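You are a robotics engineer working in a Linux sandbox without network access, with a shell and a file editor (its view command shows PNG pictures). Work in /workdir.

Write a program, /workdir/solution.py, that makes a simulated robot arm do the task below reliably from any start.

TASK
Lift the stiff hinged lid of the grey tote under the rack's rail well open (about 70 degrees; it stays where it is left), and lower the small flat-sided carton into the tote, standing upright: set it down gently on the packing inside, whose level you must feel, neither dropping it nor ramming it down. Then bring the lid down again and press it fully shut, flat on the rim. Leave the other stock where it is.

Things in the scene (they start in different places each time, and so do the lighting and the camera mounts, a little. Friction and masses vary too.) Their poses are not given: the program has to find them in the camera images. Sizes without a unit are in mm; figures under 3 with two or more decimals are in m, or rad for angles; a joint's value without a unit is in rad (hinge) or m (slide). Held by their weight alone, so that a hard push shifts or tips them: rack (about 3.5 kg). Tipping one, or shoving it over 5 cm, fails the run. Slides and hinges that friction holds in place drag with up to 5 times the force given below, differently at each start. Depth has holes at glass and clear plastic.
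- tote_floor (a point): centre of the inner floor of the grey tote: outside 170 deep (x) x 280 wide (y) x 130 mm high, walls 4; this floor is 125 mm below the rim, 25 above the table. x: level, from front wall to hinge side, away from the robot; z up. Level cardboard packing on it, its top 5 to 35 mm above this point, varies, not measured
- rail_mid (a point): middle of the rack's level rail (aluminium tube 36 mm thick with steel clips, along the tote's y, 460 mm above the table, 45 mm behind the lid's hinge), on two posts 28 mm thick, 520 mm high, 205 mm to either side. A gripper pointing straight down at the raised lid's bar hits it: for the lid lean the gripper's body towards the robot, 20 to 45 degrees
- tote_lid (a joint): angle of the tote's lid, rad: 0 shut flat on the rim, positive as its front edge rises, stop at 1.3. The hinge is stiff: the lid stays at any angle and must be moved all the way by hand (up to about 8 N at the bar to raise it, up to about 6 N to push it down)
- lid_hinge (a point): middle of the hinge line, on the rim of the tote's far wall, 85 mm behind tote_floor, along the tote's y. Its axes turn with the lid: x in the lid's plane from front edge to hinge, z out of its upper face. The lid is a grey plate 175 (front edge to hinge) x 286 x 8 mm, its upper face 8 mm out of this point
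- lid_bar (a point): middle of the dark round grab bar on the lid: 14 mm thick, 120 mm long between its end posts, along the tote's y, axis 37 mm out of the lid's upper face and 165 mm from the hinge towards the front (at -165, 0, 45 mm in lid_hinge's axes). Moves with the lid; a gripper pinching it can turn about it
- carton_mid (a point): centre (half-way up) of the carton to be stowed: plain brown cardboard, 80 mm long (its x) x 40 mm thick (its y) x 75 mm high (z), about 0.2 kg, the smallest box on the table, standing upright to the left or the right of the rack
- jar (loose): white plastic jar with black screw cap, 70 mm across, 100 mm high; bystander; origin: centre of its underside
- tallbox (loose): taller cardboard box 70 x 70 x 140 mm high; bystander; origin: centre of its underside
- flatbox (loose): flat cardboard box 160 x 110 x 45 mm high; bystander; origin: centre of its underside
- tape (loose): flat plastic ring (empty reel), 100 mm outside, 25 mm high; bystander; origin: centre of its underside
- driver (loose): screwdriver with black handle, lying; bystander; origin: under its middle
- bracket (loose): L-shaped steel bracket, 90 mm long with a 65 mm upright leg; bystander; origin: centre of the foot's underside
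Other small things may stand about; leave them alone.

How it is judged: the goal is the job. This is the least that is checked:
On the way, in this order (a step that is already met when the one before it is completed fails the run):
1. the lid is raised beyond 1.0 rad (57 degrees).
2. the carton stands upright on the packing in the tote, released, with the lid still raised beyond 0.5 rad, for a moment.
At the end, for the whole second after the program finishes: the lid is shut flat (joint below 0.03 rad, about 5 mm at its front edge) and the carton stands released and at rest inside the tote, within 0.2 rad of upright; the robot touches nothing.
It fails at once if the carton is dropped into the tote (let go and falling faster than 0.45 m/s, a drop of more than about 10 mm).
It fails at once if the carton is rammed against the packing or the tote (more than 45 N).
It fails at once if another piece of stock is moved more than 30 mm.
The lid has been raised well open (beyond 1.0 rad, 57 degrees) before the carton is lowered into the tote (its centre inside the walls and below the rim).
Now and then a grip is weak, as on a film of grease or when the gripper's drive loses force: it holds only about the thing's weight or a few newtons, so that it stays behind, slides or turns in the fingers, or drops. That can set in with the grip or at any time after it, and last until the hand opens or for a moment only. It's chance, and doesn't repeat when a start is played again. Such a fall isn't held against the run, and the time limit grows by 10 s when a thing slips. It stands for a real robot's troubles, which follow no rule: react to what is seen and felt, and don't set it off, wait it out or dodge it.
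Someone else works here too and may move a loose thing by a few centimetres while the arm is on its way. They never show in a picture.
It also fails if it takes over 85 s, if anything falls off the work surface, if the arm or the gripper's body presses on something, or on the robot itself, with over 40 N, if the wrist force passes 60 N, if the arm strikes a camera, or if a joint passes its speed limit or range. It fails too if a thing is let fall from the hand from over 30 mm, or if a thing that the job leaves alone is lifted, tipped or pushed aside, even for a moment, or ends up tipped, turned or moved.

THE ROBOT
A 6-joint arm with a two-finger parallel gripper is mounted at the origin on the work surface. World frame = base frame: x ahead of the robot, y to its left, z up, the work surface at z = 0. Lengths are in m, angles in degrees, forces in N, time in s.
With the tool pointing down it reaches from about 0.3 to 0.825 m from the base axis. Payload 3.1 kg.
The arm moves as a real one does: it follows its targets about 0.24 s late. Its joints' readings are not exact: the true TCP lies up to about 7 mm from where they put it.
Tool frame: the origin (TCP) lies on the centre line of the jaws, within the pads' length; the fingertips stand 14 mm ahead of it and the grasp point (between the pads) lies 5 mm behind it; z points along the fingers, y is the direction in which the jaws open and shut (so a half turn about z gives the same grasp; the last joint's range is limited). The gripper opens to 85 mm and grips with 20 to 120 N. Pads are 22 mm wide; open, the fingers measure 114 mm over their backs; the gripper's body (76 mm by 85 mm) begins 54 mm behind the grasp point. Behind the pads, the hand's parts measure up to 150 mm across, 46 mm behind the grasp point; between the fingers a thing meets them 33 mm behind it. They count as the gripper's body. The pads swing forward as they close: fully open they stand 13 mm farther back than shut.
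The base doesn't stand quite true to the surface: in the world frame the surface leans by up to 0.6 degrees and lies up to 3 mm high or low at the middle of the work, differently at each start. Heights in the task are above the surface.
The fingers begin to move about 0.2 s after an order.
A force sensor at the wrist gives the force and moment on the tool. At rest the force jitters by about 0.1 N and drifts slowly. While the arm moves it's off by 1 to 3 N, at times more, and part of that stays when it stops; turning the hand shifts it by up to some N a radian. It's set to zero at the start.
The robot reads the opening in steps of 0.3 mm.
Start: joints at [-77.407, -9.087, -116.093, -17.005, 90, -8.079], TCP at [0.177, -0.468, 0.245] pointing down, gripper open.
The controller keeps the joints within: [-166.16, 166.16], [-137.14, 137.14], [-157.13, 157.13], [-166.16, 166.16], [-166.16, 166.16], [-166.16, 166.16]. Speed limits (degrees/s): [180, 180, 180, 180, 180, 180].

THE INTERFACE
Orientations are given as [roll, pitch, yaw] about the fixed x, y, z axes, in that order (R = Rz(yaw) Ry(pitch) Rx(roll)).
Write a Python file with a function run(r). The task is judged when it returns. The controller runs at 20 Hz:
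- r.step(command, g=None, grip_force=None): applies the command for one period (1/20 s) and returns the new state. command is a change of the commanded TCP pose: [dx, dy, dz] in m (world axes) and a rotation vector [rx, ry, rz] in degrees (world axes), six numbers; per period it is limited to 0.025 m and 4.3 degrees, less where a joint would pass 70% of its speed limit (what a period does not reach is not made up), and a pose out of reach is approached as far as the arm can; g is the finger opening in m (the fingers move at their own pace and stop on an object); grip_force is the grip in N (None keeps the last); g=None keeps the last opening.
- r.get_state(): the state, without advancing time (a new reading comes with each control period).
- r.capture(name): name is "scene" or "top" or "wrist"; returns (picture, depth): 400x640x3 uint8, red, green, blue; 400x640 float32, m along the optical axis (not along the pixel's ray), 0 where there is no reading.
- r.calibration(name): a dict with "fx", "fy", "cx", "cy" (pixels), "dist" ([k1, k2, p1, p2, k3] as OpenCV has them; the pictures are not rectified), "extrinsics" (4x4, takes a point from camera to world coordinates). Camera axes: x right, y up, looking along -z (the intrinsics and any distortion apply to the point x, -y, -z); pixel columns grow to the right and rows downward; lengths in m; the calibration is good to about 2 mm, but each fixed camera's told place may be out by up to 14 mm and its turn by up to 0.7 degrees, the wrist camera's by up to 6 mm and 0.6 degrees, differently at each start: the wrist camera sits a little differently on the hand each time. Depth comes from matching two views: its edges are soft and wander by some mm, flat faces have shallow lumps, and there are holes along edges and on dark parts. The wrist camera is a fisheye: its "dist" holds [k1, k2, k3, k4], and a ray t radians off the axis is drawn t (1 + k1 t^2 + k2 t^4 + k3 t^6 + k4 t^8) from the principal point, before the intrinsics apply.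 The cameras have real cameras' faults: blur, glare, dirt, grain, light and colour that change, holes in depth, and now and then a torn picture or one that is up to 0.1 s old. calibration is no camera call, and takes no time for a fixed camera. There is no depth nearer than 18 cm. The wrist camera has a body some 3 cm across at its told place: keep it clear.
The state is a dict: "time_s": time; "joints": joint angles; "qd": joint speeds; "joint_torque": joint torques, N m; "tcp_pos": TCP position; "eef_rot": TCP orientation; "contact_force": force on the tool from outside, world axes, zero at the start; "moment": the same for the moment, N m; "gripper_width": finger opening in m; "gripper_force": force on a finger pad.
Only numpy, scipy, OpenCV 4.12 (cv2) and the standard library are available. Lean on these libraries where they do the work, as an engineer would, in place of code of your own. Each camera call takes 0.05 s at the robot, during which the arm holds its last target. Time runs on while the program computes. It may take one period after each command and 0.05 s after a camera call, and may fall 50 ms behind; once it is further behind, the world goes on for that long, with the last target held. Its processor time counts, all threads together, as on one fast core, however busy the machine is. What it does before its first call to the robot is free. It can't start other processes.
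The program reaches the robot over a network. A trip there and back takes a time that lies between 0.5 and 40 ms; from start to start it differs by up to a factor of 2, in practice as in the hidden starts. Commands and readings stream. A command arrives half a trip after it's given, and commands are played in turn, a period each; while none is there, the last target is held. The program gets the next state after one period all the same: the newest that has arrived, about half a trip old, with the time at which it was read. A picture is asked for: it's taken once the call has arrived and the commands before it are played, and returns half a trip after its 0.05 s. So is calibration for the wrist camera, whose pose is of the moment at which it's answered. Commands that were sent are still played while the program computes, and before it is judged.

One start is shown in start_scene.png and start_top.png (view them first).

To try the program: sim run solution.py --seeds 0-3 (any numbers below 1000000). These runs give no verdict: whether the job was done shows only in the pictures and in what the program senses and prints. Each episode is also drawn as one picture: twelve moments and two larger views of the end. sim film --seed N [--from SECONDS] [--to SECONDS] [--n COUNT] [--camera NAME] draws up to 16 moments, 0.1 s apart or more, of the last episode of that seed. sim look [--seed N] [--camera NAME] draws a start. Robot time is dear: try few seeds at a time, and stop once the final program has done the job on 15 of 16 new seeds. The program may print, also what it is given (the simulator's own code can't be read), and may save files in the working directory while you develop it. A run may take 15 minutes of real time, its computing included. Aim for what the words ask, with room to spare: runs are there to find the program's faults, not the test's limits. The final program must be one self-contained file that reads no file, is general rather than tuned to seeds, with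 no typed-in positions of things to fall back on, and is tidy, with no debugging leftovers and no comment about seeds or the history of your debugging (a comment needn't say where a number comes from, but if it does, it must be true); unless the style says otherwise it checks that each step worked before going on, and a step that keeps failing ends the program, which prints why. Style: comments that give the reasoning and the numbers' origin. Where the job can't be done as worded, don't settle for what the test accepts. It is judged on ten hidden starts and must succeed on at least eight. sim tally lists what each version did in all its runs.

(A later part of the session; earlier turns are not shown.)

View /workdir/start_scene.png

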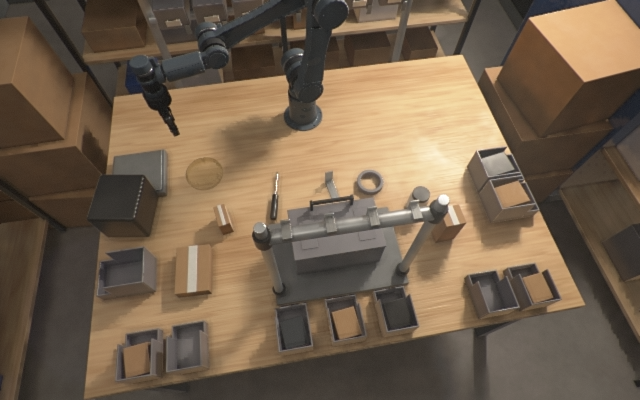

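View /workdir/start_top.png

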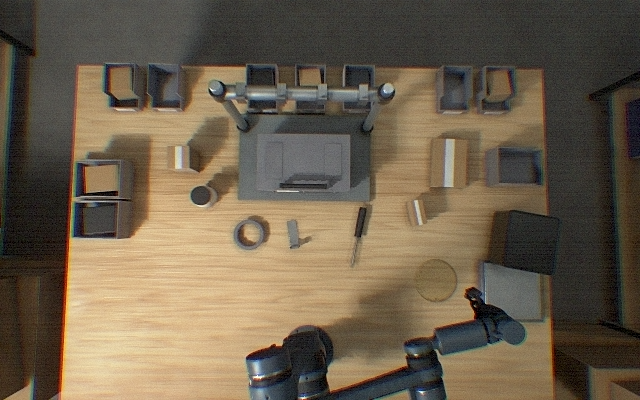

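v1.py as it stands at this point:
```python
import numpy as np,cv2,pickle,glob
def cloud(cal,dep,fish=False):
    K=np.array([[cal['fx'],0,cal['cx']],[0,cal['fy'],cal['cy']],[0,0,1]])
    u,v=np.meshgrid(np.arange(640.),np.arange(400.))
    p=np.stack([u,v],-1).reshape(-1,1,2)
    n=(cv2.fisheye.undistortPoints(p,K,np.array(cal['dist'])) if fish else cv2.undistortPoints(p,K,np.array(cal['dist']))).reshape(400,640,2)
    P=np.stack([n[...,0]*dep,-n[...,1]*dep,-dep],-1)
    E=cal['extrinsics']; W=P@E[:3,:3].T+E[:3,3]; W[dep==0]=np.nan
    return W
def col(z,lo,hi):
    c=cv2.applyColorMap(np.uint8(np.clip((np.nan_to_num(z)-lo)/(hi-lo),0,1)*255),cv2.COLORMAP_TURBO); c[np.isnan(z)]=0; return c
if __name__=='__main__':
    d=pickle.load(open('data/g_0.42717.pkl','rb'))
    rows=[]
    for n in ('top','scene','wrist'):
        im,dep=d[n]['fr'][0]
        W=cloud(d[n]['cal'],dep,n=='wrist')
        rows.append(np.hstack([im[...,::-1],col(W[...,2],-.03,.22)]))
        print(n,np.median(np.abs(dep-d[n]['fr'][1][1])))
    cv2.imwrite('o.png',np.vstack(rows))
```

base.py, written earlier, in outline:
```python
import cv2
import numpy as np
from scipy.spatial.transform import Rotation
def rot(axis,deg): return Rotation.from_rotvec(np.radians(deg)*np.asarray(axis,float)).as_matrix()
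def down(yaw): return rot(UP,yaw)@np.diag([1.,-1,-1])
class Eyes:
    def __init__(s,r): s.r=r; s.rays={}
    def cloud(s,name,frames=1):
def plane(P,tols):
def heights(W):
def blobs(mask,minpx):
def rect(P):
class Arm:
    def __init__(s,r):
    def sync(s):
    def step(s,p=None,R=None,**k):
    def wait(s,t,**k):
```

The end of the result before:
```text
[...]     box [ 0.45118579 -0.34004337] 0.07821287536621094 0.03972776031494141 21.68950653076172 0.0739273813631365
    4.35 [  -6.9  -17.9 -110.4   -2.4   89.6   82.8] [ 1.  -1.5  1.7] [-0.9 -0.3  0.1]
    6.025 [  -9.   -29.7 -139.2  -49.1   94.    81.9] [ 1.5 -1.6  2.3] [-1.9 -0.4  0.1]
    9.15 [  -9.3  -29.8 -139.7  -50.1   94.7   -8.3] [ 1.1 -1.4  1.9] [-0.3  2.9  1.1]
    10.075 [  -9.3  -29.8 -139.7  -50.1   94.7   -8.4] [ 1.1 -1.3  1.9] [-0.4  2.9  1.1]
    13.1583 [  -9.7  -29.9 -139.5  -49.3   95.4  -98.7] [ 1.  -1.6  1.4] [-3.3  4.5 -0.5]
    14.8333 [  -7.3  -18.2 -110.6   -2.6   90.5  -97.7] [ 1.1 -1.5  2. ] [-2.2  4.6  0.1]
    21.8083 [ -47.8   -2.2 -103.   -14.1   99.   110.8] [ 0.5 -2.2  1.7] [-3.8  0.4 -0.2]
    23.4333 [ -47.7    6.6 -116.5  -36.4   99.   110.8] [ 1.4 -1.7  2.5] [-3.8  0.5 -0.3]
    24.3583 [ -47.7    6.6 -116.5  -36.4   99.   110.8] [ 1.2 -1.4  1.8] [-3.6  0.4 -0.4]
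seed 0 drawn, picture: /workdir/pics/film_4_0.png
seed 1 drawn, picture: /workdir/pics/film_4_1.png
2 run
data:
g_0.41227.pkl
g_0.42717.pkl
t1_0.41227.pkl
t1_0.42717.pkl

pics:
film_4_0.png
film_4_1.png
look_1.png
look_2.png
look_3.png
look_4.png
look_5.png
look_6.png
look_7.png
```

```bash
cd /workdir; cat > v2.py <<'E'
from v1 import *
V,log=pickle.load(open('data/t1_0.42717.pkl','rb'))
rows=[]
for i in (1,2,7,8):
    v=V[i]; im,dep=v['fr'][0]; W=cloud(v['cal'],dep,True)
    rows.append(np.hstack([im[...,::-1],col(W[...,2],-.03,.22)]))
cv2.imwrite('o.png',np.vstack(rows))
for p,R,s in log[:14]: print(s['time_s'],p.round(4),s['tcp_pos'].round(4),s['eef_rot'].round(2))
E
python3 v2.py
```

View /workdir/o.png

View /workdir/pics/film_4_0.png

```text
0.2833 [ 0.1765 -0.4638  0.2425] [ 0.1765 -0.4638  0.2401] [-179.78    0.79  -69.27]
0.3333 [ 0.1765 -0.4638  0.2494] [ 0.1765 -0.4638  0.2401] [-179.78    0.79  -69.28]
0.3833 [ 0.1765 -0.4638  0.2601] [ 0.1765 -0.4638  0.2402] [-179.79    0.79  -69.27]
0.4333 [ 0.1765 -0.4638  0.2731] [ 0.1765 -0.4637  0.2406] [-179.79    0.76  -69.27]
0.4833 [ 0.1765 -0.4638  0.287 ] [ 0.1765 -0.4637  0.2428] [-179.78    0.81  -69.28]
0.5333 [ 0.1765 -0.4638  0.3001] [ 0.1766 -0.4643  0.2483] [-179.79    0.72  -69.28]
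0.5833 [ 0.1765 -0.4638  0.3107] [ 0.1768 -0.465   0.2562] [-179.81    0.61  -69.28]
0.6333 [ 0.1765 -0.4638  0.3176] [ 0.1769 -0.4655  0.2654] [-179.82    0.56  -69.27]
0.6833 [ 0.1765 -0.4638  0.3201] [ 0.177  -0.466   0.2757] [-179.82    0.51  -69.28]
0.7333 [ 0.1767 -0.4635  0.3201] [ 0.1771 -0.4664  0.2863] [-179.84    0.42  -69.27]
0.7833 [ 0.1773 -0.4625  0.3201] [ 0.1772 -0.4667  0.2962] [-179.85    0.32  -69.28]
0.8333 [ 0.1783 -0.461   0.3201] [ 0.1772 -0.4668  0.3041] [-179.86    0.26  -69.27]
0.8833 [ 0.1798 -0.4587  0.3201] [ 0.1771 -0.4666  0.3098] [-179.86    0.25  -69.28]
0.9333 [ 0.1816 -0.4559  0.3201] [ 0.177  -0.4661  0.3138] [-179.86    0.26  -69.28]
```

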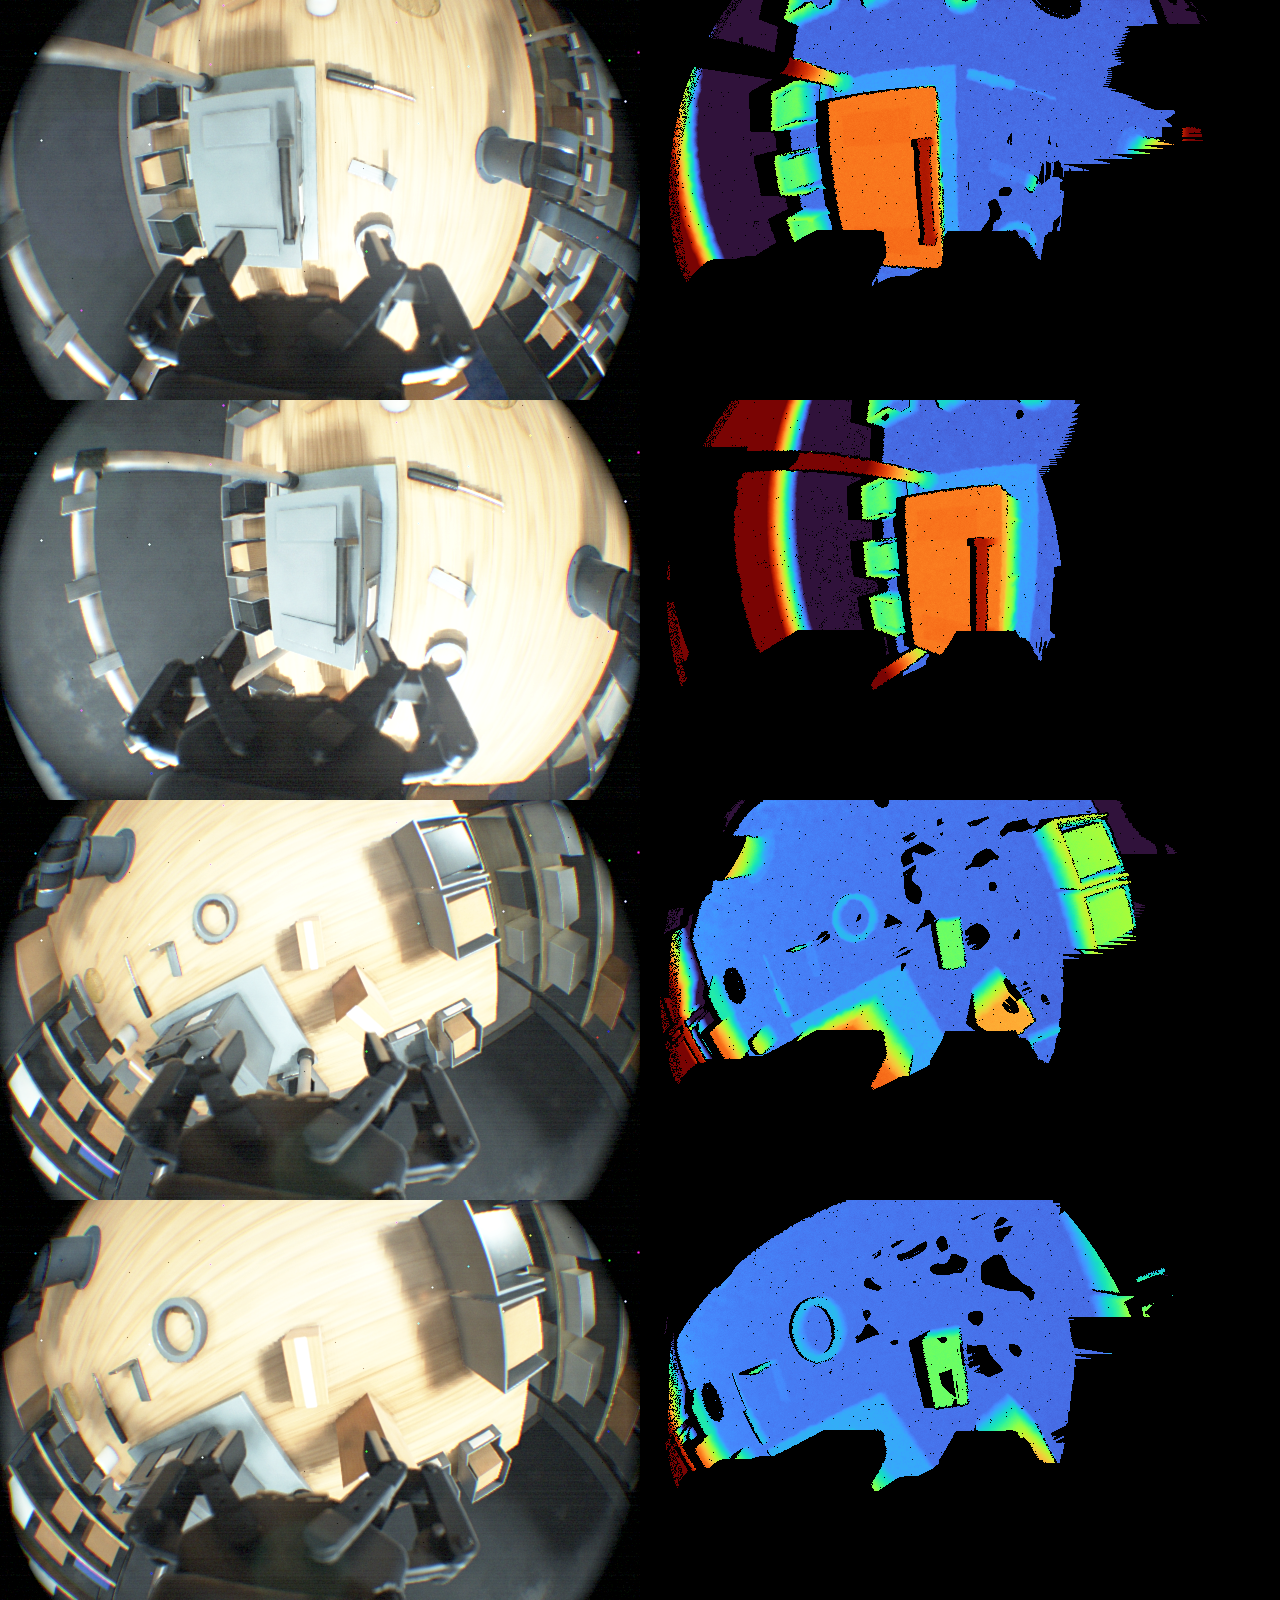

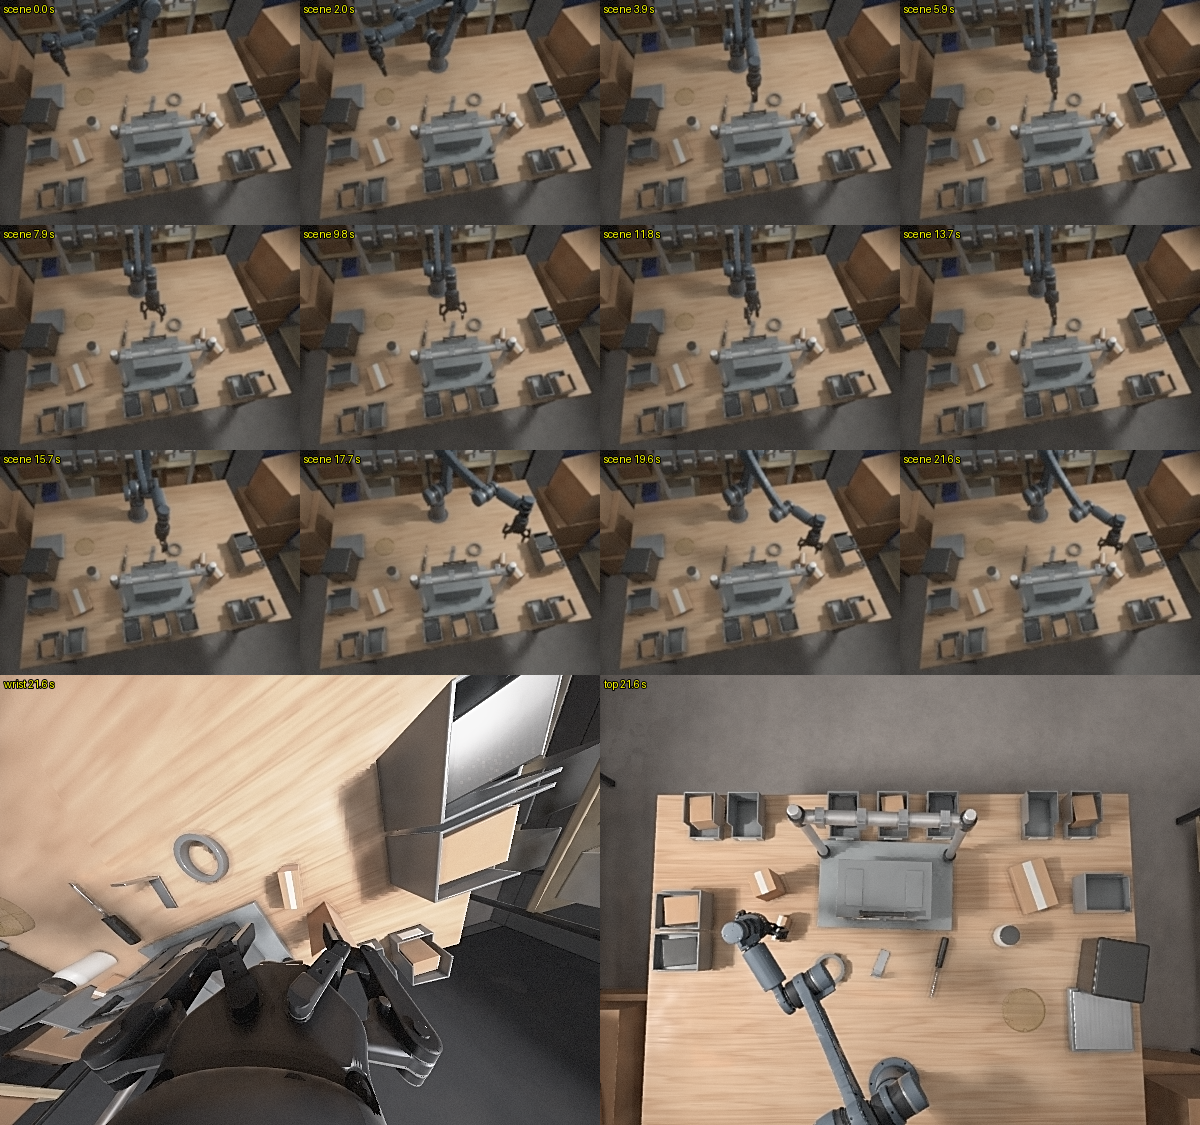

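```bash
cd /workdir; cat > v3.py <<'E'
from v1 import *
from base import *
from scipy.optimize import least_squares
np.set_printoptions(precision=4,suppress=True)
pics=[]
for f in sorted(glob.glob('data/t1_*')):
    V,log=pickle.load(open(f,'rb'))
    for i in (0,1,2,3,5,6,7,8):
        v=V[i]; W=cloud(v['cal'],v['fr'][0][1],i>0); h=heights(W)
        P=W[::3,::3].reshape(-1,3); c0=plane(P[np.abs(P[:,2])<.04],(.02,.01,.006))
        if i<7:
          for m in blobs((h>.148)&(h<.170),2000):
            c,L,B,y=rect(W[m])
            if L<.2: continue
            y=y%180-90
            if i==0: o=np.r_[c,0]; T=rot(UP,y)
            Q=(W-o)@T
            k=(h>.185)&(h<.21)&(np.abs(Q[...,1])<.045)&(np.abs(Q[...,0]+.08)<.04); b=Q[k]
            s=least_squares(lambda p:np.hypot(b[:,0]-p[0]-p[2]*b[:,1],b[:,2]-p[1])-.007,[b[:,0].mean(),b[:,2].mean()-.005,0],loss='soft_l1',f_scale=.001).x
            print(i,'lid',(np.r_[c,0]-o)@T,np.array([L,B,y]),'z',np.median(W[m][:,2]).round(4),np.median(h[m]).round(4),'bar',s,np.median(b,0),'tab',c0)
            if i in(1,2,6):
                im=np.zeros((300,600,3),np.uint8); q=Q[(np.abs(Q[...,1])<.045)]
                u=np.int32((q[:,0]+.15)*2000); w=np.int32((.23-q[:,2])*2000); k=(u>=0)&(u<600)&(w>=0)&(w<300); im[w[k],u[k]]=255; cv2.circle(im,(140,70),14,(0,0,255)); pics.append(im)
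        else:
          for m in blobs((h>.065)&(h<.085),300):
            c,L,B,y=rect(W[m])
            if abs(L-.08)<.015 and abs(B-.04)<.015: print(i,'carton',c,np.array([L,B,y]),np.median(W[m][:,2]),np.median(h[m]),c0)
        if i==1:
            s=v['state']; R=Rotation.from_euler('xyz',s['eef_rot'],degrees=True).as_matrix(); E=v['cal']['extrinsics']
            print('cam',R.T@(E[:3,3]-s['tcp_pos']),'\n',R.T@E[:3,:3])
    A=[];b=[]
    for p,R,s in log:
        R=Rotation.from_euler('xyz',s['eef_rot'],degrees=True).as_matrix(); q=np.radians(s['joints'][0]); n=np.array([-np.sin(q),np.cos(q),0])
        A.append([n@R[:,2],1]); b.append(n@s['tcp_pos'])
    print('L,d',np.linalg.lstsq(np.array(A),np.array(b),rcond=None)[:2])
cv2.imwrite('o.png',np.hstack([np.vstack(pics[:3]),np.vstack(pics[3:])]))
E
python3 v3.py
```

View /workdir/o.png

```text
0 lid [0. 0. 0.] [0.2847 0.1737 3.5611] z 0.1541 0.1575 bar [-0.0777  0.1846 -0.0136] [-0.0754 -0.0032  0.1883] tab [-0.01    0.0082  0.0023]
1 lid [ 0.0161 -0.012   0.    ] [0.2909 0.1767 3.2953] z 0.1547 0.1593 bar [-0.0608  0.1924  0.005 ] [-0.0628 -0.0038  0.1984] tab [-0.0121  0.0009  0.0025]
cam [ 0.0744  0.0149 -0.1293] 
 [[ 0.0012  0.9572  0.2893]
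 [ 1.     -0.0011 -0.0005]
 [-0.0001  0.2893 -0.9572]]
2 lid [ 0.0142 -0.0126  0.    ] [0.2881 0.1763 3.219 ] z 0.1569 0.1589 bar [-0.062   0.1947  0.0018] [-0.0654 -0.0028  0.2003] tab [-0.0078 -0.0009  0.0026]
3 lid [ 0.01   -0.0115  0.    ] [0.2897 0.1814 3.2707] z 0.1526 0.1597 bar [-0.069   0.1905 -0.0004] [-0.0702 -0.0037  0.1966] tab [-0.0119 -0.0023 -0.0002]
5 lid [ 0.0082 -0.0021  0.    ] [0.2553 0.1829 3.571 ] z 0.1509 0.1592 bar [-0.0722  0.1891  0.0196] [-0.0744  0.0041  0.1949] tab [-0.0168 -0.0085  0.0018]
6 lid [-0.0185  0.0046  0.    ] [ 0.2845  0.1712 -8.2234] z 0.1544 0.1594 bar [-0.0719  0.1922  0.0056] [-0.0724  0.005   0.1983] tab [-0.0168 -0.0056  0.0047]
7 carton [ 0.4719 -0.3621] [ 0.0824  0.04   20.4034] 0.0720987278639208 0.07527750543879441 [-0.0106 -0.001   0.0015]
8 carton [ 0.472 -0.361] [ 0.0851  0.0404 20.1674] 0.07322251157263701 0.07529103115487706 [-0.0097 -0.0001  0.0024]
L,d (array([0.2185, 0.0703]), array([0.]))
0 lid [0. 0. 0.] [ 0.2814  0.1652 -2.2103] z 0.1669 0.1574 bar [-0.0726  0.2016  0.2069] [-0.0732 -0.0009  0.2035] tab [-0.001   0.0076  0.0098]
1 lid [-0.0092  0.0051  0.    ] [ 0.2897  0.1756 -1.0875] z 0.1615 0.1581 bar [-0.0861  0.1979 -0.0218] [-0.0874 -0.0036  0.204 ] tab [0.0018 0.0062 0.0022]
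cam [ 0.0744  0.0149 -0.1293] 
 [[ 0.0012  0.9573  0.2893]
 [ 1.     -0.0011 -0.0005]
 [-0.0001  0.2893 -0.9573]]
2 lid [-0.0109  0.002   0.    ] [ 0.2849  0.1749 -0.7821] z 0.1604 0.1584 bar [-0.0877  0.1969 -0.0178] [-0.0905 -0.0046  0.2029] tab [0.0014 0.0025 0.0012]
3 lid [-0.0129 -0.0005  0.    ] [ 0.2882  0.1765 -0.6403] z 0.1587 0.1583 bar [-0.0904  0.1958 -0.0281] [-0.0913 -0.0012  0.2019] tab [-0.0067  0.0068  0.0042]
5 lid [-0.0098 -0.0039  0.    ] [ 0.2913  0.1798 -1.4825] z 0.1599 0.1579 bar [-0.0883  0.1973 -0.0147] [-0.0904  0.0037  0.2032] tab [-0.0143 -0.0019  0.0104]
6 lid [-0.0105  0.0009  0.    ] [ 0.2826  0.1794 -2.5657] z 0.1601 0.1582 bar [-0.0867  0.1974 -0.0251] [-0.0868  0.0022  0.2036] tab [-0.0148  0.0015  0.0105]
7 carton [0.4929 0.363 ] [  0.0829   0.0393 -17.1653] 0.07956083067408093 0.07456568808303252 [-0.0056 -0.0101  0.0114]
8 carton [0.4935 0.3648] [  0.084    0.04   -17.4582] 0.07954518146893283 0.07462048125754904 [-0.0054 -0.01    0.0113]
L,d (array([0.2185, 0.0703]), array([0.]))
```

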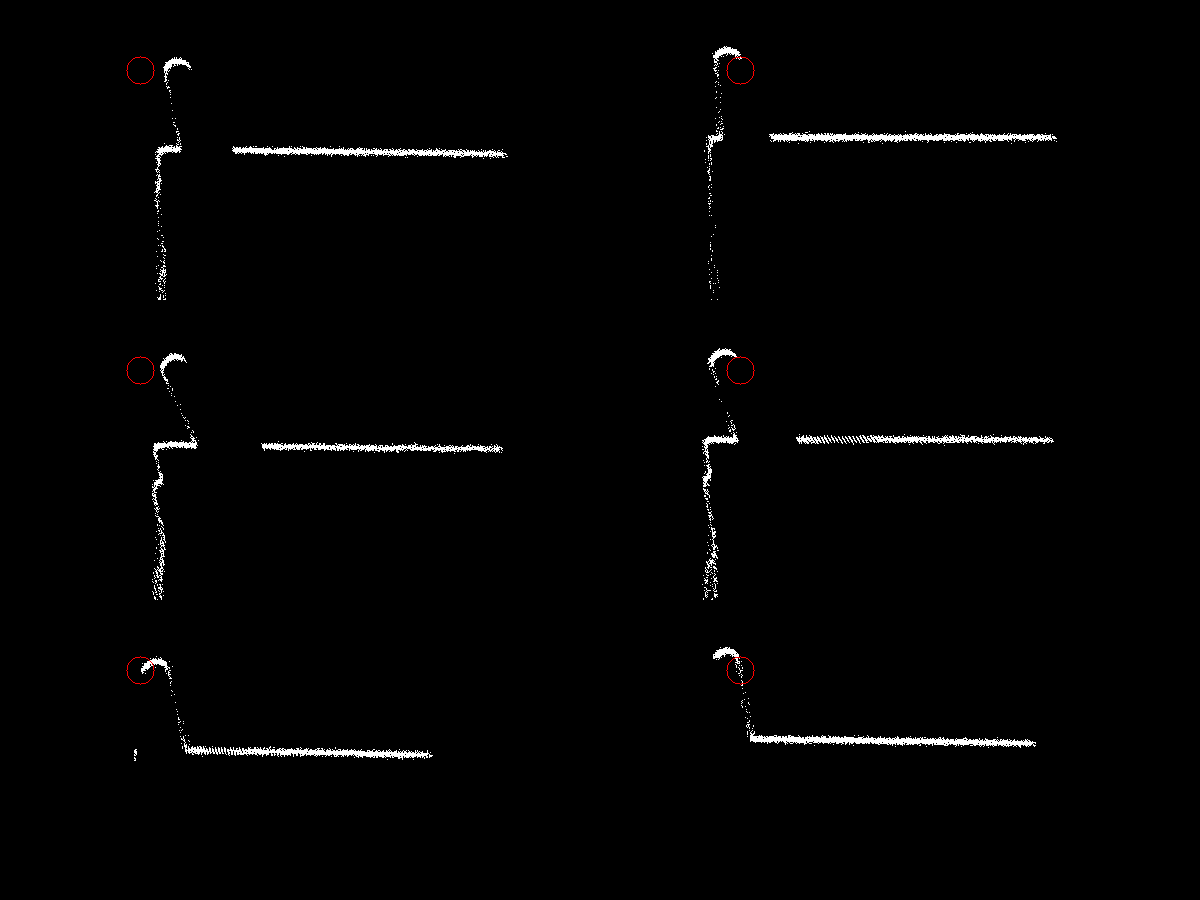

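```bash
cd /workdir; cat > k.py <<'E'
from v1 import *
from base import *
A=[];b=[]
for f in glob.glob('data/t1_*'):
    for p,R,s in pickle.load(open(f,'rb'))[1]:
        R=Rotation.from_euler('xyz',s['eef_rot'],degrees=True).as_matrix(); q=np.radians(s['joints']); w=s['tcp_pos']-.2185*R[:,2]
        a=[q[1],q[1]-q[2],q[1]-q[2]+q[3]]
        A+= [[*np.sin(a),0],[*np.cos(a),1]]; b+=[w[0]*np.cos(q[0])+w[1]*np.sin(q[0]),w[2]]
c,res=np.linalg.lstsq(np.array(A),np.array(b),rcond=None)[:2];print(c,res)
for x,z,l in [(.48,.195,35),(.445,.245,35),(.48,.195,30),(.45,.245,30),(.42,.34,24),(.463,.32,30),(.53,.195,35)]:
    l=np.radians(l); r=np.sqrt((x-.2185*np.sin(l))**2-.0703**2)-c[2]*np.cos(l); h=z+.2185*np.cos(l)-c[2]*np.sin(l)-c[3]
    print(x,z,np.degrees(l),r,h,np.degrees(np.arccos((r*r+h*h-c[0]**2-c[1]**2)/2/c[0]/c[1])))
E
python3 k.py
```

```text
[0.3380433  0.35634906 0.20765103 0.23422638] [3.2437214e-09]
0.48 0.195 35.0 0.1775388747887335 0.020654602755355633 150.31829431000133
0.445 0.245 35.0 0.14175009086113058 0.07065460275535568 153.80147782600864
0.48 0.195 29.999999999999996 0.18419292931036413 0.046174654893066935 148.39924332599085
0.45 0.245 29.999999999999996 0.1535882937294249 0.09617465489306692 149.89254320430362
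0.42 0.34 24.000000000000004 0.13388083856619196 0.2209240191627579 136.41962370238664
0.463 0.32 29.999999999999996 0.16686327967157488 0.17117465489306688 139.83608914687645
0.53 0.195 35.0 0.228422733569943 0.020654602755355633 141.5405894766688
```

```bash
cd /workdir; cat > solution.py <<'E'
"""Open the tote's lid, stand the small carton on the packing inside, and shut the lid.

The overhead camera finds things roughly, the wrist camera measures them from close by (in the
arm's own, slightly wrong, coordinates), and every contact is made by feel.

Units are m, degrees, N and s. Tote coordinates have their origin on the table under the tote's
centre, x towards the hinge and z up. A hand pose is [x, y, z, yaw, tilt_x, tilt_y]: the tool
points down with its camera side towards `yaw` and is then tilted by that rotation vector.
The yaw is not wrapped, so a path never turns the last joint the wrong way round.
"""
import cv2
import numpy as np
from scipy.ndimage import uniform_filter1d
from scipy.spatial.transform import Rotation

# The robot, from its description.
DT = 0.05
START_POSE = (0.177, -0.468, 0.245, -77.407 + 8.079, 0.0, 0.0)  # yaw = joint 1 - joint 6
FULL_OPENING = 0.085
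LAST_JOINT_MAX = 162.0              # 4 degrees inside the controller's limit
# The robot, from its joint readings and its wrist camera's calibration.
WRIST_LENGTH = 0.2185               # TCP to the fifth joint's axis
WRIST_SIDESTEP = 0.0703             # wrist centre to the plane in which the arm folds
CAMERA_ASIDE = np.array([0.074, 0.015, 0.0])  # camera's offset from the tool axis, tool frame

# The things, from the task's description.
RIM_HEIGHT = 0.150
FLOOR_HEIGHT = 0.025
PACKING_RANGE = (FLOOR_HEIGHT + 0.005, FLOOR_HEIGHT + 0.035)
TOTE_HALF_INSIDE = np.array([0.081, 0.136])
HINGE = np.array([0.085, 0.0, RIM_HEIGHT])
LID_DEPTH, LID_WIDTH, LID_THICKNESS = 0.175, 0.286, 0.008
LID_TOP = RIM_HEIGHT + LID_THICKNESS
BAR_ON_LID = np.array([-0.165, 0.0, 0.045])
BAR_THICKNESS = 0.014
CARTON_LENGTH, CARTON_THICKNESS, CARTON_HEIGHT = 0.080, 0.040, 0.075

# Choices.
LID_OPEN = 70.5         # 4 degrees short of the hinge's stop
LID_LEAN = 25.0         # clears the rail; much more folds the elbow close to its limit
BAR_OPENING = 0.032     # the lower finger (14.5 mm) must pass between the bar and the lid (30 mm)
CARTON_LEAN = 13.0      # keeps the wrist off the raised lid's edge and the camera above the rim
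GRIP_HEIGHT = 0.052     # TCP above the carton's underside: the carton hangs below the pads' centre
GRIP_FORCE = 40.0
COLLISION_FORCE = 25.0  # above the sensor's drift in any one move, below the 40 N allowed
ATTEMPTS = 4

X, Y, Z = np.eye(3)


class Failure(Exception):
    """The job cannot go on."""


class Retry(Exception):
    """A step did not work, but may if it is tried again."""


# ---------------------------------------------------------------------------------- geometry

def turn(rotvec):
    return Rotation.from_rotvec(rotvec, degrees=True).as_matrix()


def wrap(angle, period=360.0):
    return (angle + period / 2) % period - period / 2


def hand_pose(position, yaw, lean=0.0, towards=0.0):
    """The hand at `position`, its body leaning by `lean` towards the compass angle `towards`."""
    return np.r_[position, yaw, lean * (turn(towards * Z) @ Y)[:2]]


def orientation(pose):
    return turn([pose[4], pose[5], 0.0]) @ turn(pose[3] * Z) @ np.diag([1.0, -1.0, -1.0])


def placed(pose, position):
    return np.r_[position, pose[3:]]


def shifted(pose, offset):
    return placed(pose, pose[:3] + offset)


def backed_off(pose, distance):
    return shifted(pose, -distance * orientation(pose)[:, 2])


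def last_joint(pose):
    """The last joint's angle at this pose, unwrapped like the pose's yaw."""
    tool_x, _, tool_z = orientation(pose).T
    wrist = pose[:3] - WRIST_LENGTH * tool_z
    base = np.degrees(np.arctan2(wrist[1], wrist[0])
                      - np.arcsin(WRIST_SIDESTEP / np.hypot(wrist[0], wrist[1])))
    fifth_axis = np.cross(tool_z, turn(base * Z) @ Y)
    angle = np.degrees(np.arctan2(np.cross(fifth_axis, tool_x) @ tool_z, fifth_axis @ tool_x))
    without_tilt = base - pose[3]
    return without_tilt + wrap(angle - without_tilt)


def carton_hand_pose(position, yaw):
    """The pose that holds the carton upright, as near to `yaw` as the last joint allows.

    The hand leans about the jaws' axis towards its camera. With the yaw near +-180 both the
    lean and the camera are on the robot's side, away from the raised lid.
    """
    while True:
        pose = hand_pose(position, yaw, CARTON_LEAN, yaw)
        joint = last_joint(pose)
        if abs(joint) <= LAST_JOINT_MAX:
            return pose
        yaw += np.sign(joint) * (abs(joint) - LAST_JOINT_MAX + 0.2)


class Tote:
    """Where the tote stands."""

    def __init__(self, lid_centre, yaw):
        self.yaw = yaw
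        self.axes = turn(yaw * Z)
        self.origin = lid_centre - self.axes @ [HINGE[0] - LID_DEPTH / 2, 0.0, LID_TOP]

    def world(self, point):
        return self.origin + self.axes @ point

    def local(self, points):
        return (points - self.origin) @ self.axes

    def bar(self, angle):
        return self.world(HINGE + turn(angle * Y) @ BAR_ON_LID)

    def bar_directions(self, angle):
        """Unit vectors at the bar: away from the hinge, and the way it moves on opening."""
        radial = self.axes @ turn(angle * Y) @ BAR_ON_LID / np.linalg.norm(BAR_ON_LID)
        return radial, np.cross(self.axes @ Y, radial)


# ---------------------------------------------------------------------------------- seeing

def fit_plane(points, tolerances):
    """Fit z = a x + b y + c, leaving out the points beyond ever tighter tolerances."""
    terms = np.c_[points[:, :2], np.ones(len(points))]
    plane = np.array([0.0, 0.0, np.median(points[:, 2])])
    for tolerance in tolerances:
        near = np.abs(terms @ plane - points[:, 2]) < tolerance
        plane = np.linalg.lstsq(terms[near], points[near, 2], rcond=None)[0]
    return plane


def despeckled(mask):
    kernel = np.ones((3, 3), np.uint8)
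    filled = cv2.morphologyEx(np.uint8(mask), cv2.MORPH_CLOSE, kernel)
    return cv2.morphologyEx(filled, cv2.MORPH_OPEN, kernel)


class Face:
    """The level rectangle round some points; `yaw` is the direction of its length."""

    def __init__(self, points):
        _, (first, second), angle = cv2.minAreaRect(np.float32(1000 * points[:, :2]))
        self.yaw = wrap(angle if first > second else angle + 90, 180)
        axes = turn(self.yaw * Z)
        low, high = np.percentile(points @ axes, [0.3, 99.7], axis=0)  # drops stray edge pixels
        self.length, self.width = (high - low)[:2]
        self.centre = axes @ np.r_[(low + high)[:2] / 2, np.median(points[:, 2])]

    def misfit(self, length, width):
        return np.hypot(self.length - length, self.width - width)


class View:
    """A depth picture as world points (NaN in holes) and their heights above the table."""

    def __init__(self, points):
        self.points = points
        sample = points[::4, ::4].reshape(-1, 3)
        sample = sample[np.abs(sample[:, 2]) < 0.03]
        if len(sample) < 100:
            raise Retry("the picture does not show the table")
        self.table = fit_plane(sample, (0.015, 0.008, 0.005, 0.005))
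        self.height = points[..., 2] - points[..., :2] @ self.table[:2] - self.table[2]

    def box_top(self, length, width, height, tolerance, wanted):
        """The top that best fits a box of this size, of those whose centre is `wanted`, or None.

        Everything that rises to within 15 mm of the height is outlined as a whole, so the side
        of a taller thing cannot pass for a top.
        """
        mask = (self.height > height - 0.015) & (self.height < height + 0.05)
        count, labels, stats, _ = cv2.connectedComponentsWithStats(despeckled(mask))
        best = None
        for label in range(1, count):
            col, row, cols, rows, _ = stats[label]
            window = np.s_[row:row + rows, col:col + cols]
            inside = (labels[window] == label) & mask[window]
            if inside.sum() < 80:
                continue
            heights = self.height[window][inside]
            level = np.percentile(heights, 60)
            face = Face(self.points[window][inside][heights > level - 0.010])
            misfit = np.hypot(face.misfit(length, width), 2 * (level - height))
            if misfit < tolerance and wanted(face.centre):
                best, tolerance = face, misfit
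        return best


class Cameras:
    def __init__(self, robot):
        self.robot = robot
        self.rays = {}
        self.mount_error = np.zeros(3)  # of the wrist camera, in its own axes

    def points(self, name, frames=2):
        """World points for each pixel, from the mean of the frames, where they agree."""
        calibration = self.robot.calibration(name)
        if name not in self.rays:
            self.rays[name] = self.pixel_rays(calibration, fisheye=name == "wrist")
        depths = np.array([self.robot.capture(name)[1] for _ in range(frames)])
        depth = depths.sum(0) / np.maximum((depths > 0).sum(0), 1)
        depth[(depth == 0) | (depths.max(0) > 1.015 * depth)] = np.nan
        mount = np.asarray(calibration["extrinsics"])
        place = mount[:3, 3] - (mount[:3, :3] @ self.mount_error if name == "wrist" else 0.0)
        return (self.rays[name] * depth[..., None]) @ mount[:3, :3].T + place

    def correct_wrist(self, error):
        """Take out an error that the wrist camera shows, in world axes, at the present pose."""
        mount = np.asarray(self.robot.calibration("wrist")["extrinsics"])
        self.mount_error += mount[:3, :3].T @ error

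    @staticmethod
    def pixel_rays(calibration, fisheye):
        matrix = np.array([[calibration["fx"], 0.0, calibration["cx"]],
                           [0.0, calibration["fy"], calibration["cy"]], [0.0, 0.0, 1.0]])
        pixels = np.dstack(np.meshgrid(np.arange(640.0), np.arange(400.0))).reshape(-1, 1, 2)
        undistort = cv2.fisheye.undistortPoints if fisheye else cv2.undistortPoints
        flat = undistort(pixels, matrix, np.asarray(calibration["dist"], float)).reshape(400, 640, 2)
        flat[np.abs(flat).max(axis=2) > 2.0] = np.nan  # depth along the axis fails far off it
        return np.dstack([flat[..., 0], -flat[..., 1], -np.ones((400, 640))])


# ---------------------------------------------------------------------------------- moving

class Arm:
    """Keeps track of the commanded pose, since the controller only takes changes of it."""

    def __init__(self, robot):
        self.robot = robot
        self.state = robot.get_state()
        self.pose = np.array(START_POSE)

    @property
    def position(self):
        return np.asarray(self.state["tcp_pos"])

    @property
    def force(self):
        return np.asarray(self.state["contact_force"])

    @property
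    def opening(self):
        return self.state["gripper_width"]

    def step(self, pose=None, opening=None, grip_force=None):
        pose = self.pose if pose is None else pose
        rotation = Rotation.from_matrix(orientation(pose) @ orientation(self.pose).T)
        command = np.r_[pose[:3] - self.pose[:3], rotation.as_rotvec(degrees=True)]
        self.state = self.robot.step(command, g=opening, grip_force=grip_force)
        self.pose = pose

    def wait(self, seconds):
        for _ in range(round(seconds / DT)):
            self.step()

    def settle(self):
        """Let the arm, which runs 0.24 s late, come to rest."""
        self.wait(0.35)
        for _ in range(12):
            if np.abs(self.state["qd"]).max() < 0.8:
                break
            self.step()

    def path(self, waypoints, speed, ramp=0.35):
        """One pose per period along straight legs, with the ends and the corners smoothed."""
        poses = np.array([self.pose, *waypoints])
        legs = np.diff(poses, axis=0)
        durations = np.maximum(np.linalg.norm(legs[:, :3], axis=1) / speed,
                               np.linalg.norm(legs[:, 3:], axis=1) / 78.0)  # 86 deg/s allowed
        knots = np.r_[0.0, np.cumsum(durations + 1e-6)]
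        half = round(ramp / DT) // 2
        times = DT * np.arange(1 - half, np.ceil(knots[-1] / DT) + half + 1)
        samples = np.column_stack([np.interp(times, knots, values) for values in poses.T])
        return uniform_filter1d(samples, 2 * half + 1, axis=0, mode="nearest")

    def move(self, *waypoints, speed=0.3, force_limit=COLLISION_FORCE, check=None):
        """Go through the waypoints; on meeting something, go back a little the same way."""
        unloaded = self.force
        trail = [self.pose]
        for pose in self.path(waypoints, speed):
            self.step(pose)
            if np.linalg.norm(self.force - unloaded) > force_limit:
                for earlier in trail[:-16:-1]:
                    self.step(earlier)
                raise Retry("the hand met something on its way")
            if check:
                check()
            trail.append(pose)

    def set_fingers(self, opening, grip_force=None):
        """Order an opening and wait until the fingers have started (0.2 s) and stopped."""
        self.step(opening=opening, grip_force=grip_force)
        self.wait(0.3)
        for _ in range(15):
            before = self.opening
            self.wait(0.1)
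            if abs(self.opening - before) < 0.0005:
                break

    def holds(self, thickness):
        return abs(self.opening - thickness) < 0.006


# ---------------------------------------------------------------------------------- the job

def persist(what, action):
    for _ in range(ATTEMPTS):
        try:
            return action()
        except Retry as trouble:
            print(f"{what}: {trouble}")
    raise Failure(f"{what} failed {ATTEMPTS} times")


class Job:
    def __init__(self, robot):
        self.arm = Arm(robot)
        self.cameras = Cameras(robot)
        self.tote = None
        self.carton = None      # its top face, where last seen
        self.side = 1.0         # +1 if the carton stands to the robot's left, else -1
        self.lid_angle = 0.0

    def do(self):
        persist("finding the tote and the carton", self.survey)
        persist("measuring the tote", self.measure_tote)
        persist("raising the lid", self.raise_lid)
        persist("stowing the carton", self.stow_carton)
        persist("shutting the lid", self.shut_lid)

    def wrist_points(self):
        self.arm.settle()
        return self.cameras.points("wrist")

    # -- finding things

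    def survey(self):
        view = View(self.cameras.points("top", frames=3))
        lid = view.box_top(LID_WIDTH, LID_DEPTH, LID_TOP, 0.05, lambda centre: True)
        if lid is None:
            raise Retry("no lid in the overhead picture")
        self.tote = Tote(lid.centre, wrap(lid.yaw + 90, 180))
        self.carton = view.box_top(CARTON_LENGTH, CARTON_THICKNESS, CARTON_HEIGHT, 0.022,
                                   lambda centre: np.hypot(*centre[:2]) < 0.825)
        if self.carton is None:
            raise Retry("no carton within reach in the overhead picture")
        self.side = np.copysign(1.0, self.tote.local(self.carton.centre)[1])

    def camera_over(self, point, yaw, lean=0.0):
        """The hand pose that has the camera, not the fingers, in line with a point of the tote."""
        pose = hand_pose(self.tote.world(point), self.tote.yaw + yaw, lean, self.tote.yaw + 180)
        return shifted(pose, -orientation(pose) @ CAMERA_ASIDE)

    def measure_tote(self):
        """Look at the lid twice, a half turn apart: the camera's mounting error changes sign."""
        rough = self.tote.world(LID_TOP * Z)
        lids = []
        for yaw in (-90 * self.side, 90 * self.side):
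            # From this height the whole lid shows beside the fingers.
            pose = self.camera_over([-0.06, 0.0, 0.34], yaw)
            self.arm.move(shifted(self.arm.pose, (pose[2] - self.arm.pose[2]) * Z), pose)
            lids.append(persist("seeing the lid", lambda: self.see_lid(rough)))
        error = (lids[1].centre - lids[0].centre) / 2
        if np.linalg.norm(error) > 0.015:  # 6 mm and 0.6 degrees cannot make this much
            raise Retry("the two views of the lid disagree")
        self.cameras.correct_wrist(error * [1, 1, 0])
        self.tote = Tote(lids[1].centre - error, np.mean([wrap(lid.yaw + 90, 180) for lid in lids]))

    def see_lid(self, rough):
        """The shut lid's top. All pixels at its height count, as glare can cut it into pieces."""
        view = View(self.wrist_points())
        near = np.linalg.norm(view.points - rough, axis=2) < 0.19  # the posts are 0.23 away
        mask = near & (np.abs(view.height - LID_TOP) < 0.006)
        points = view.points[mask & (despeckled(mask) > 0)]
        lid = Face(points) if len(points) > 2000 else None
        if lid is None or lid.misfit(LID_WIDTH, LID_DEPTH) > 0.012:
            self.arm.move(shifted(self.arm.pose, self.tote.axes @ [-0.01, 0.0, 0.025]))
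            raise Retry("its outline is not whole")
        return lid

    # -- the lid

    def lid_viewpoint(self):
        """In front of the tote, the lid beyond the camera's blind 18 cm at every angle."""
        return self.camera_over([-0.09, 0.0, 0.38], 90 * self.side, LID_LEAN)

    def measure_lid_angle(self):
        """Fit the lid's upper face and its bar, turning about the hinge, to the wrist picture."""
        points = self.tote.local(self.wrist_points()[::2, ::2].reshape(-1, 3)) - HINGE
        radius = np.hypot(points[:, 0], points[:, 2])
        # The side walls, the front wall and the rail lie outside these bounds.
        points = points[(np.abs(points[:, 1]) < 0.12) & (radius > 0.08) & (radius < 0.155)]
        radius = np.hypot(points[:, 0], points[:, 2])
        angles = np.degrees(np.arctan2(points[:, 2], -points[:, 0]) - np.arcsin(LID_THICKNESS / radius))
        angles = angles[(angles > -4) & (angles < 80)]
        print('LID', len(angles), np.percentile(angles, [10, 50, 90]) if len(angles) else None, self.lid_angle)
        if len(angles) > 100:
            self.lid_angle = max(0.0, np.median(angles))

    def bar_pose(self, angle):
        pose = hand_pose(self.tote.bar(angle), self.tote.yaw + 90 * self.side,
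                         LID_LEAN, self.tote.yaw + 180)
        return backed_off(pose, -0.003)  # the bar then lies near the middle of the pads

    def take_bar(self):
        arm = self.arm
        pose = self.bar_pose(self.lid_angle)
        arm.step(opening=BAR_OPENING)
        arm.move(backed_off(pose, 0.06), backed_off(pose, 0.035))
        arm.settle()
        arm.move(pose, speed=0.05, force_limit=10.0)
        arm.settle()
        unloaded = arm.force
        arm.set_fingers(0.0, GRIP_FORCE)
        return unloaded

    def swing_lid(self, unloaded, goal, rate, stop_force):
        """Carry the bar round the hinge towards `goal` until the lid resists with `stop_force`.

        The hand keeps its lean and the bar turns between the pads. The arc's radius gives way to
        the radial force, so that an error in the hinge's place does not drag the rack.
        Returns the resisting force in each period.
        """
        arm = self.arm
        start = self.lid_angle
        offset = arm.pose[:3] - self.bar_pose(start)[:3]
        periods = max(8, round(abs(goal - start) / rate / DT))
        shares = uniform_filter1d(np.clip(np.arange(-4, periods + 10) / periods, 0, 1), 9, mode="nearest")
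        resistance = []
        for share in shares:
            if not arm.holds(BAR_THICKNESS):
                raise Retry("the bar is not between the pads")
            self.lid_angle = start + share * (goal - start)
            radial, tangent = self.tote.bar_directions(self.lid_angle)
            force = arm.force - unloaded
            resistance.append(-np.sign(goal - start) * (force @ tangent))
            if resistance[-1] > stop_force:
                break
            pull = force @ radial
            offset += radial * np.clip(0.0003 * (pull - np.clip(pull, -2, 2)), -0.006, 0.006) * DT
            arm.step(shifted(self.bar_pose(self.lid_angle), offset))
        return resistance

    def leave_bar(self):
        arm = self.arm
        arm.set_fingers(BAR_OPENING)
        arm.move(backed_off(arm.pose, 0.06), self.lid_viewpoint(), speed=0.2)
        self.measure_lid_angle()

    def raise_lid(self):
        try:
            unloaded = self.take_bar()
            self.swing_lid(unloaded, LID_OPEN, 22.0, 45.0)
        finally:
            self.leave_bar()
        if self.lid_angle < LID_OPEN - 8:
            raise Retry(f"the lid stands at only {self.lid_angle:.0f} degrees")

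    def shut_lid(self):
        arm = self.arm
        arm.move(self.lid_viewpoint())
        self.lid_angle = LID_OPEN
        try:
            unloaded = self.take_bar()
            drag = np.median(self.swing_lid(unloaded, 4.0, 22.0, 40.0)[-25:-8])
            self.swing_lid(unloaded, -4.0, 3.0, drag + 8.0)
            arm.wait(0.3)
        finally:
            self.leave_bar()
        if self.lid_angle > 2.5:
            raise Retry(f"the lid is still open by {self.lid_angle:.0f} degrees")

    # -- the carton

    def grasp_pose(self):
        position = self.carton.centre + (GRIP_HEIGHT - CARTON_HEIGHT) * Z
        return carton_hand_pose(position, self.carton.yaw + 180 * self.side)

    def pick_carton(self):
        arm = self.arm
        arm.step(opening=FULL_OPENING)
        arm.move(shifted(self.grasp_pose(), 0.21 * Z), shifted(self.grasp_pose(), 0.13 * Z))
        for _ in range(ATTEMPTS):
            before = self.carton.centre
            seen = View(self.wrist_points()).box_top(
                CARTON_LENGTH, CARTON_THICKNESS, CARTON_HEIGHT, 0.012,
                lambda centre: np.linalg.norm(centre - before) < 0.12)
            if seen is None:
                raise Retry("the carton does not show under the hand")
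            self.carton = seen
            print('CARTON', vars(seen))
            if np.linalg.norm(seen.centre - before) < 0.004:
                break
            arm.move(shifted(self.grasp_pose(), 0.12 * Z))
        grasp = self.grasp_pose()
        arm.move(shifted(grasp, 0.04 * Z), speed=0.2)
        arm.move(grasp, speed=0.05, force_limit=10.0)
        arm.settle()
        arm.set_fingers(0.0, GRIP_FORCE)
        self.wrist_points()

    def check_grip(self):
        if not self.arm.holds(CARTON_THICKNESS):
            raise Failure("the carton is not between the pads")

    def tote_pose(self, x, underside):
        """The hand pose that holds the carton at this x and height of its underside in the tote."""
        held = carton_hand_pose(self.tote.world(np.zeros(3)), self.tote.yaw + 180 * self.side)
        return placed(held, self.tote.world([x, 0.0, underside + GRIP_HEIGHT]))

    def stow_carton(self):
        arm = self.arm
        self.pick_carton()
        entry = self.tote_pose(-0.030, RIM_HEIGHT + 0.045)
        beside = shifted(entry, self.tote.axes @ [-0.04, 0.08 * self.side, 0.0])
        arm.move(shifted(arm.pose, 0.03 * Z), speed=0.1, check=self.check_grip)
        self.wrist_points()
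        arm.move(shifted(arm.pose, (entry[2] - arm.pose[2]) * Z), beside, entry, speed=0.25, check=self.check_grip)
        self.wrist_points()
        arm.move(self.tote_pose(-0.008, PACKING_RANGE[1] + 0.04), speed=0.12, check=self.check_grip)
        self.wrist_points()
        arm.move(self.tote_pose(-0.005, PACKING_RANGE[1] + 0.01), speed=0.04, force_limit=6, check=self.check_grip)
        arm.settle()
        unloaded = arm.force[2]
        for pose in arm.path([self.tote_pose(-0.005, PACKING_RANGE[0] - 0.012)], 0.01):
            arm.step(pose)
            if arm.force[2] - unloaded > 4.0:
                break
        arm.step(shifted(arm.pose, 0.0015 * Z))
        self.wrist_points()
        arm.set_fingers(0.06)
        arm.move(shifted(arm.pose, 0.05 * Z), entry, speed=0.15)
        self.wrist_points()


def run(r):
    try:
        Job(r).do()
        print("Done: the carton is in the tote and the lid is shut.")
    except Failure as reason:
        print(f"Stopped: {reason}.")
E
cat > hook.py <<'E'

import pickle as _pk, builtins as _b, traceback as _tb
np.set_printoptions(precision=4,suppress=True)
_run=run
class _P:
    def __init__(s,r): s.r=r; s.log=[]; s.caps=[]; s.cal={}; s.marks=[]; s.job=None
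    def get_state(s): return s.r.get_state()
    def step(s,c,g=None,grip_force=None):
        st=s.r.step(c,g=g,grip_force=grip_force); s.log.append((s.job.arm.pose,g,st)); return st
    def calibration(s,n): s.cal[n]=s.r.calibration(n); return s.cal[n]
    def capture(s,n):
        f=s.r.capture(n); s.caps.append((n,s.cal[n],f,s.r.get_state())); return f
def run(r):
    p=_P(r)
    globals()['print']=lambda *a:_b.print('[%.1f]'%r.get_state()['time_s'],*a)
    def w(n,f):
        def g(self,*a,**k):
            p.job=self; p.marks.append((n,r.get_state()['time_s'])); return f(self,*a,**k)
        return g
    for n in 'do measure_tote raise_lid swing_lid leave_bar stow_carton pick_carton carry_carton lower_carton release_carton right_carton shut_lid'.split():
        if hasattr(Job,n): setattr(Job,n,w(n,getattr(Job,n)))
    try: _run(p)
    except Exception: _b.print(_tb.format_exc())
    finally:
        k='%.5f'%p.cal['top']['extrinsics'][0][3]; t=p.job.tote
        _b.print('key',k,'tote',t.origin,round(t.yaw,1),'mount',p.job.cameras.mount_error,'qmax',np.abs([l[2]['joints'] for l in p.log]).max(0).round())
        _b.print(' '.join('%s@%.1f'%m for m in p.marks))
        _pk.dump(dict(log=p.log,caps=p.caps,marks=p.marks,origin=t.origin,axes=t.axes,mount=p.job.cameras.mount_error),open('data/r_%s.pkl'%k,'wb'))
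E
cat > dev.sh <<'E'
cat solution.py hook.py $2 > dev.py; sim run dev.py --seeds $1
E
time sh dev.sh 0
```

```text
seed 0: ran (54.88 s, 0.15 s of it while the program computed)
  peaks (forces smoothed over 0.04 s; joint_speed as a share of its limit): {'wrist_N': 21.39, 'joint_speed': 0.62}
  printed:
    [17.9] LID 752 [66.7964 68.2509 68.9032] 70.5
    [20.7] CARTON {'yaw': -17.258682250976562, 'length': np.float64(0.08011141461578342), 'width': np.float64(0.0392600657187831), 'centre': array([0.4907, 0.3679, 0.0793])}
    [22.0] CARTON {'yaw': -16.83495330810547, 'length': np.float64(0.08111792788539357), 'width': np.float64(0.03833369952716498), 'centre': array([0.4906, 0.3675, 0.0792])}
    [53.5] LID 1335 [-0.8326 -0.0274  0.9968] -2.490566037735867
    [53.5] Done: the carton is in the tote and the lid is shut.
    key 0.42717 tote [0.6049 0.0279 0.0029] -1.1 mount [-0.0019 -0.0021 -0.0006] qmax [ 77.  29. 138.  73.  96. 160.]
    do@0.0 measure_tote@0.3 raise_lid@7.6 swing_lid@11.2 leave_bar@15.1 stow_carton@17.9 pick_carton@17.9 shut_lid@39.7 swing_lid@44.4 swing_lid@48.1 leave_bar@50.8
seed 0 drawn, picture: /workdir/pics/film_5_0.png
1 run

real	1m13.659s
user	0m0.033s
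sys	0m0.008s
```

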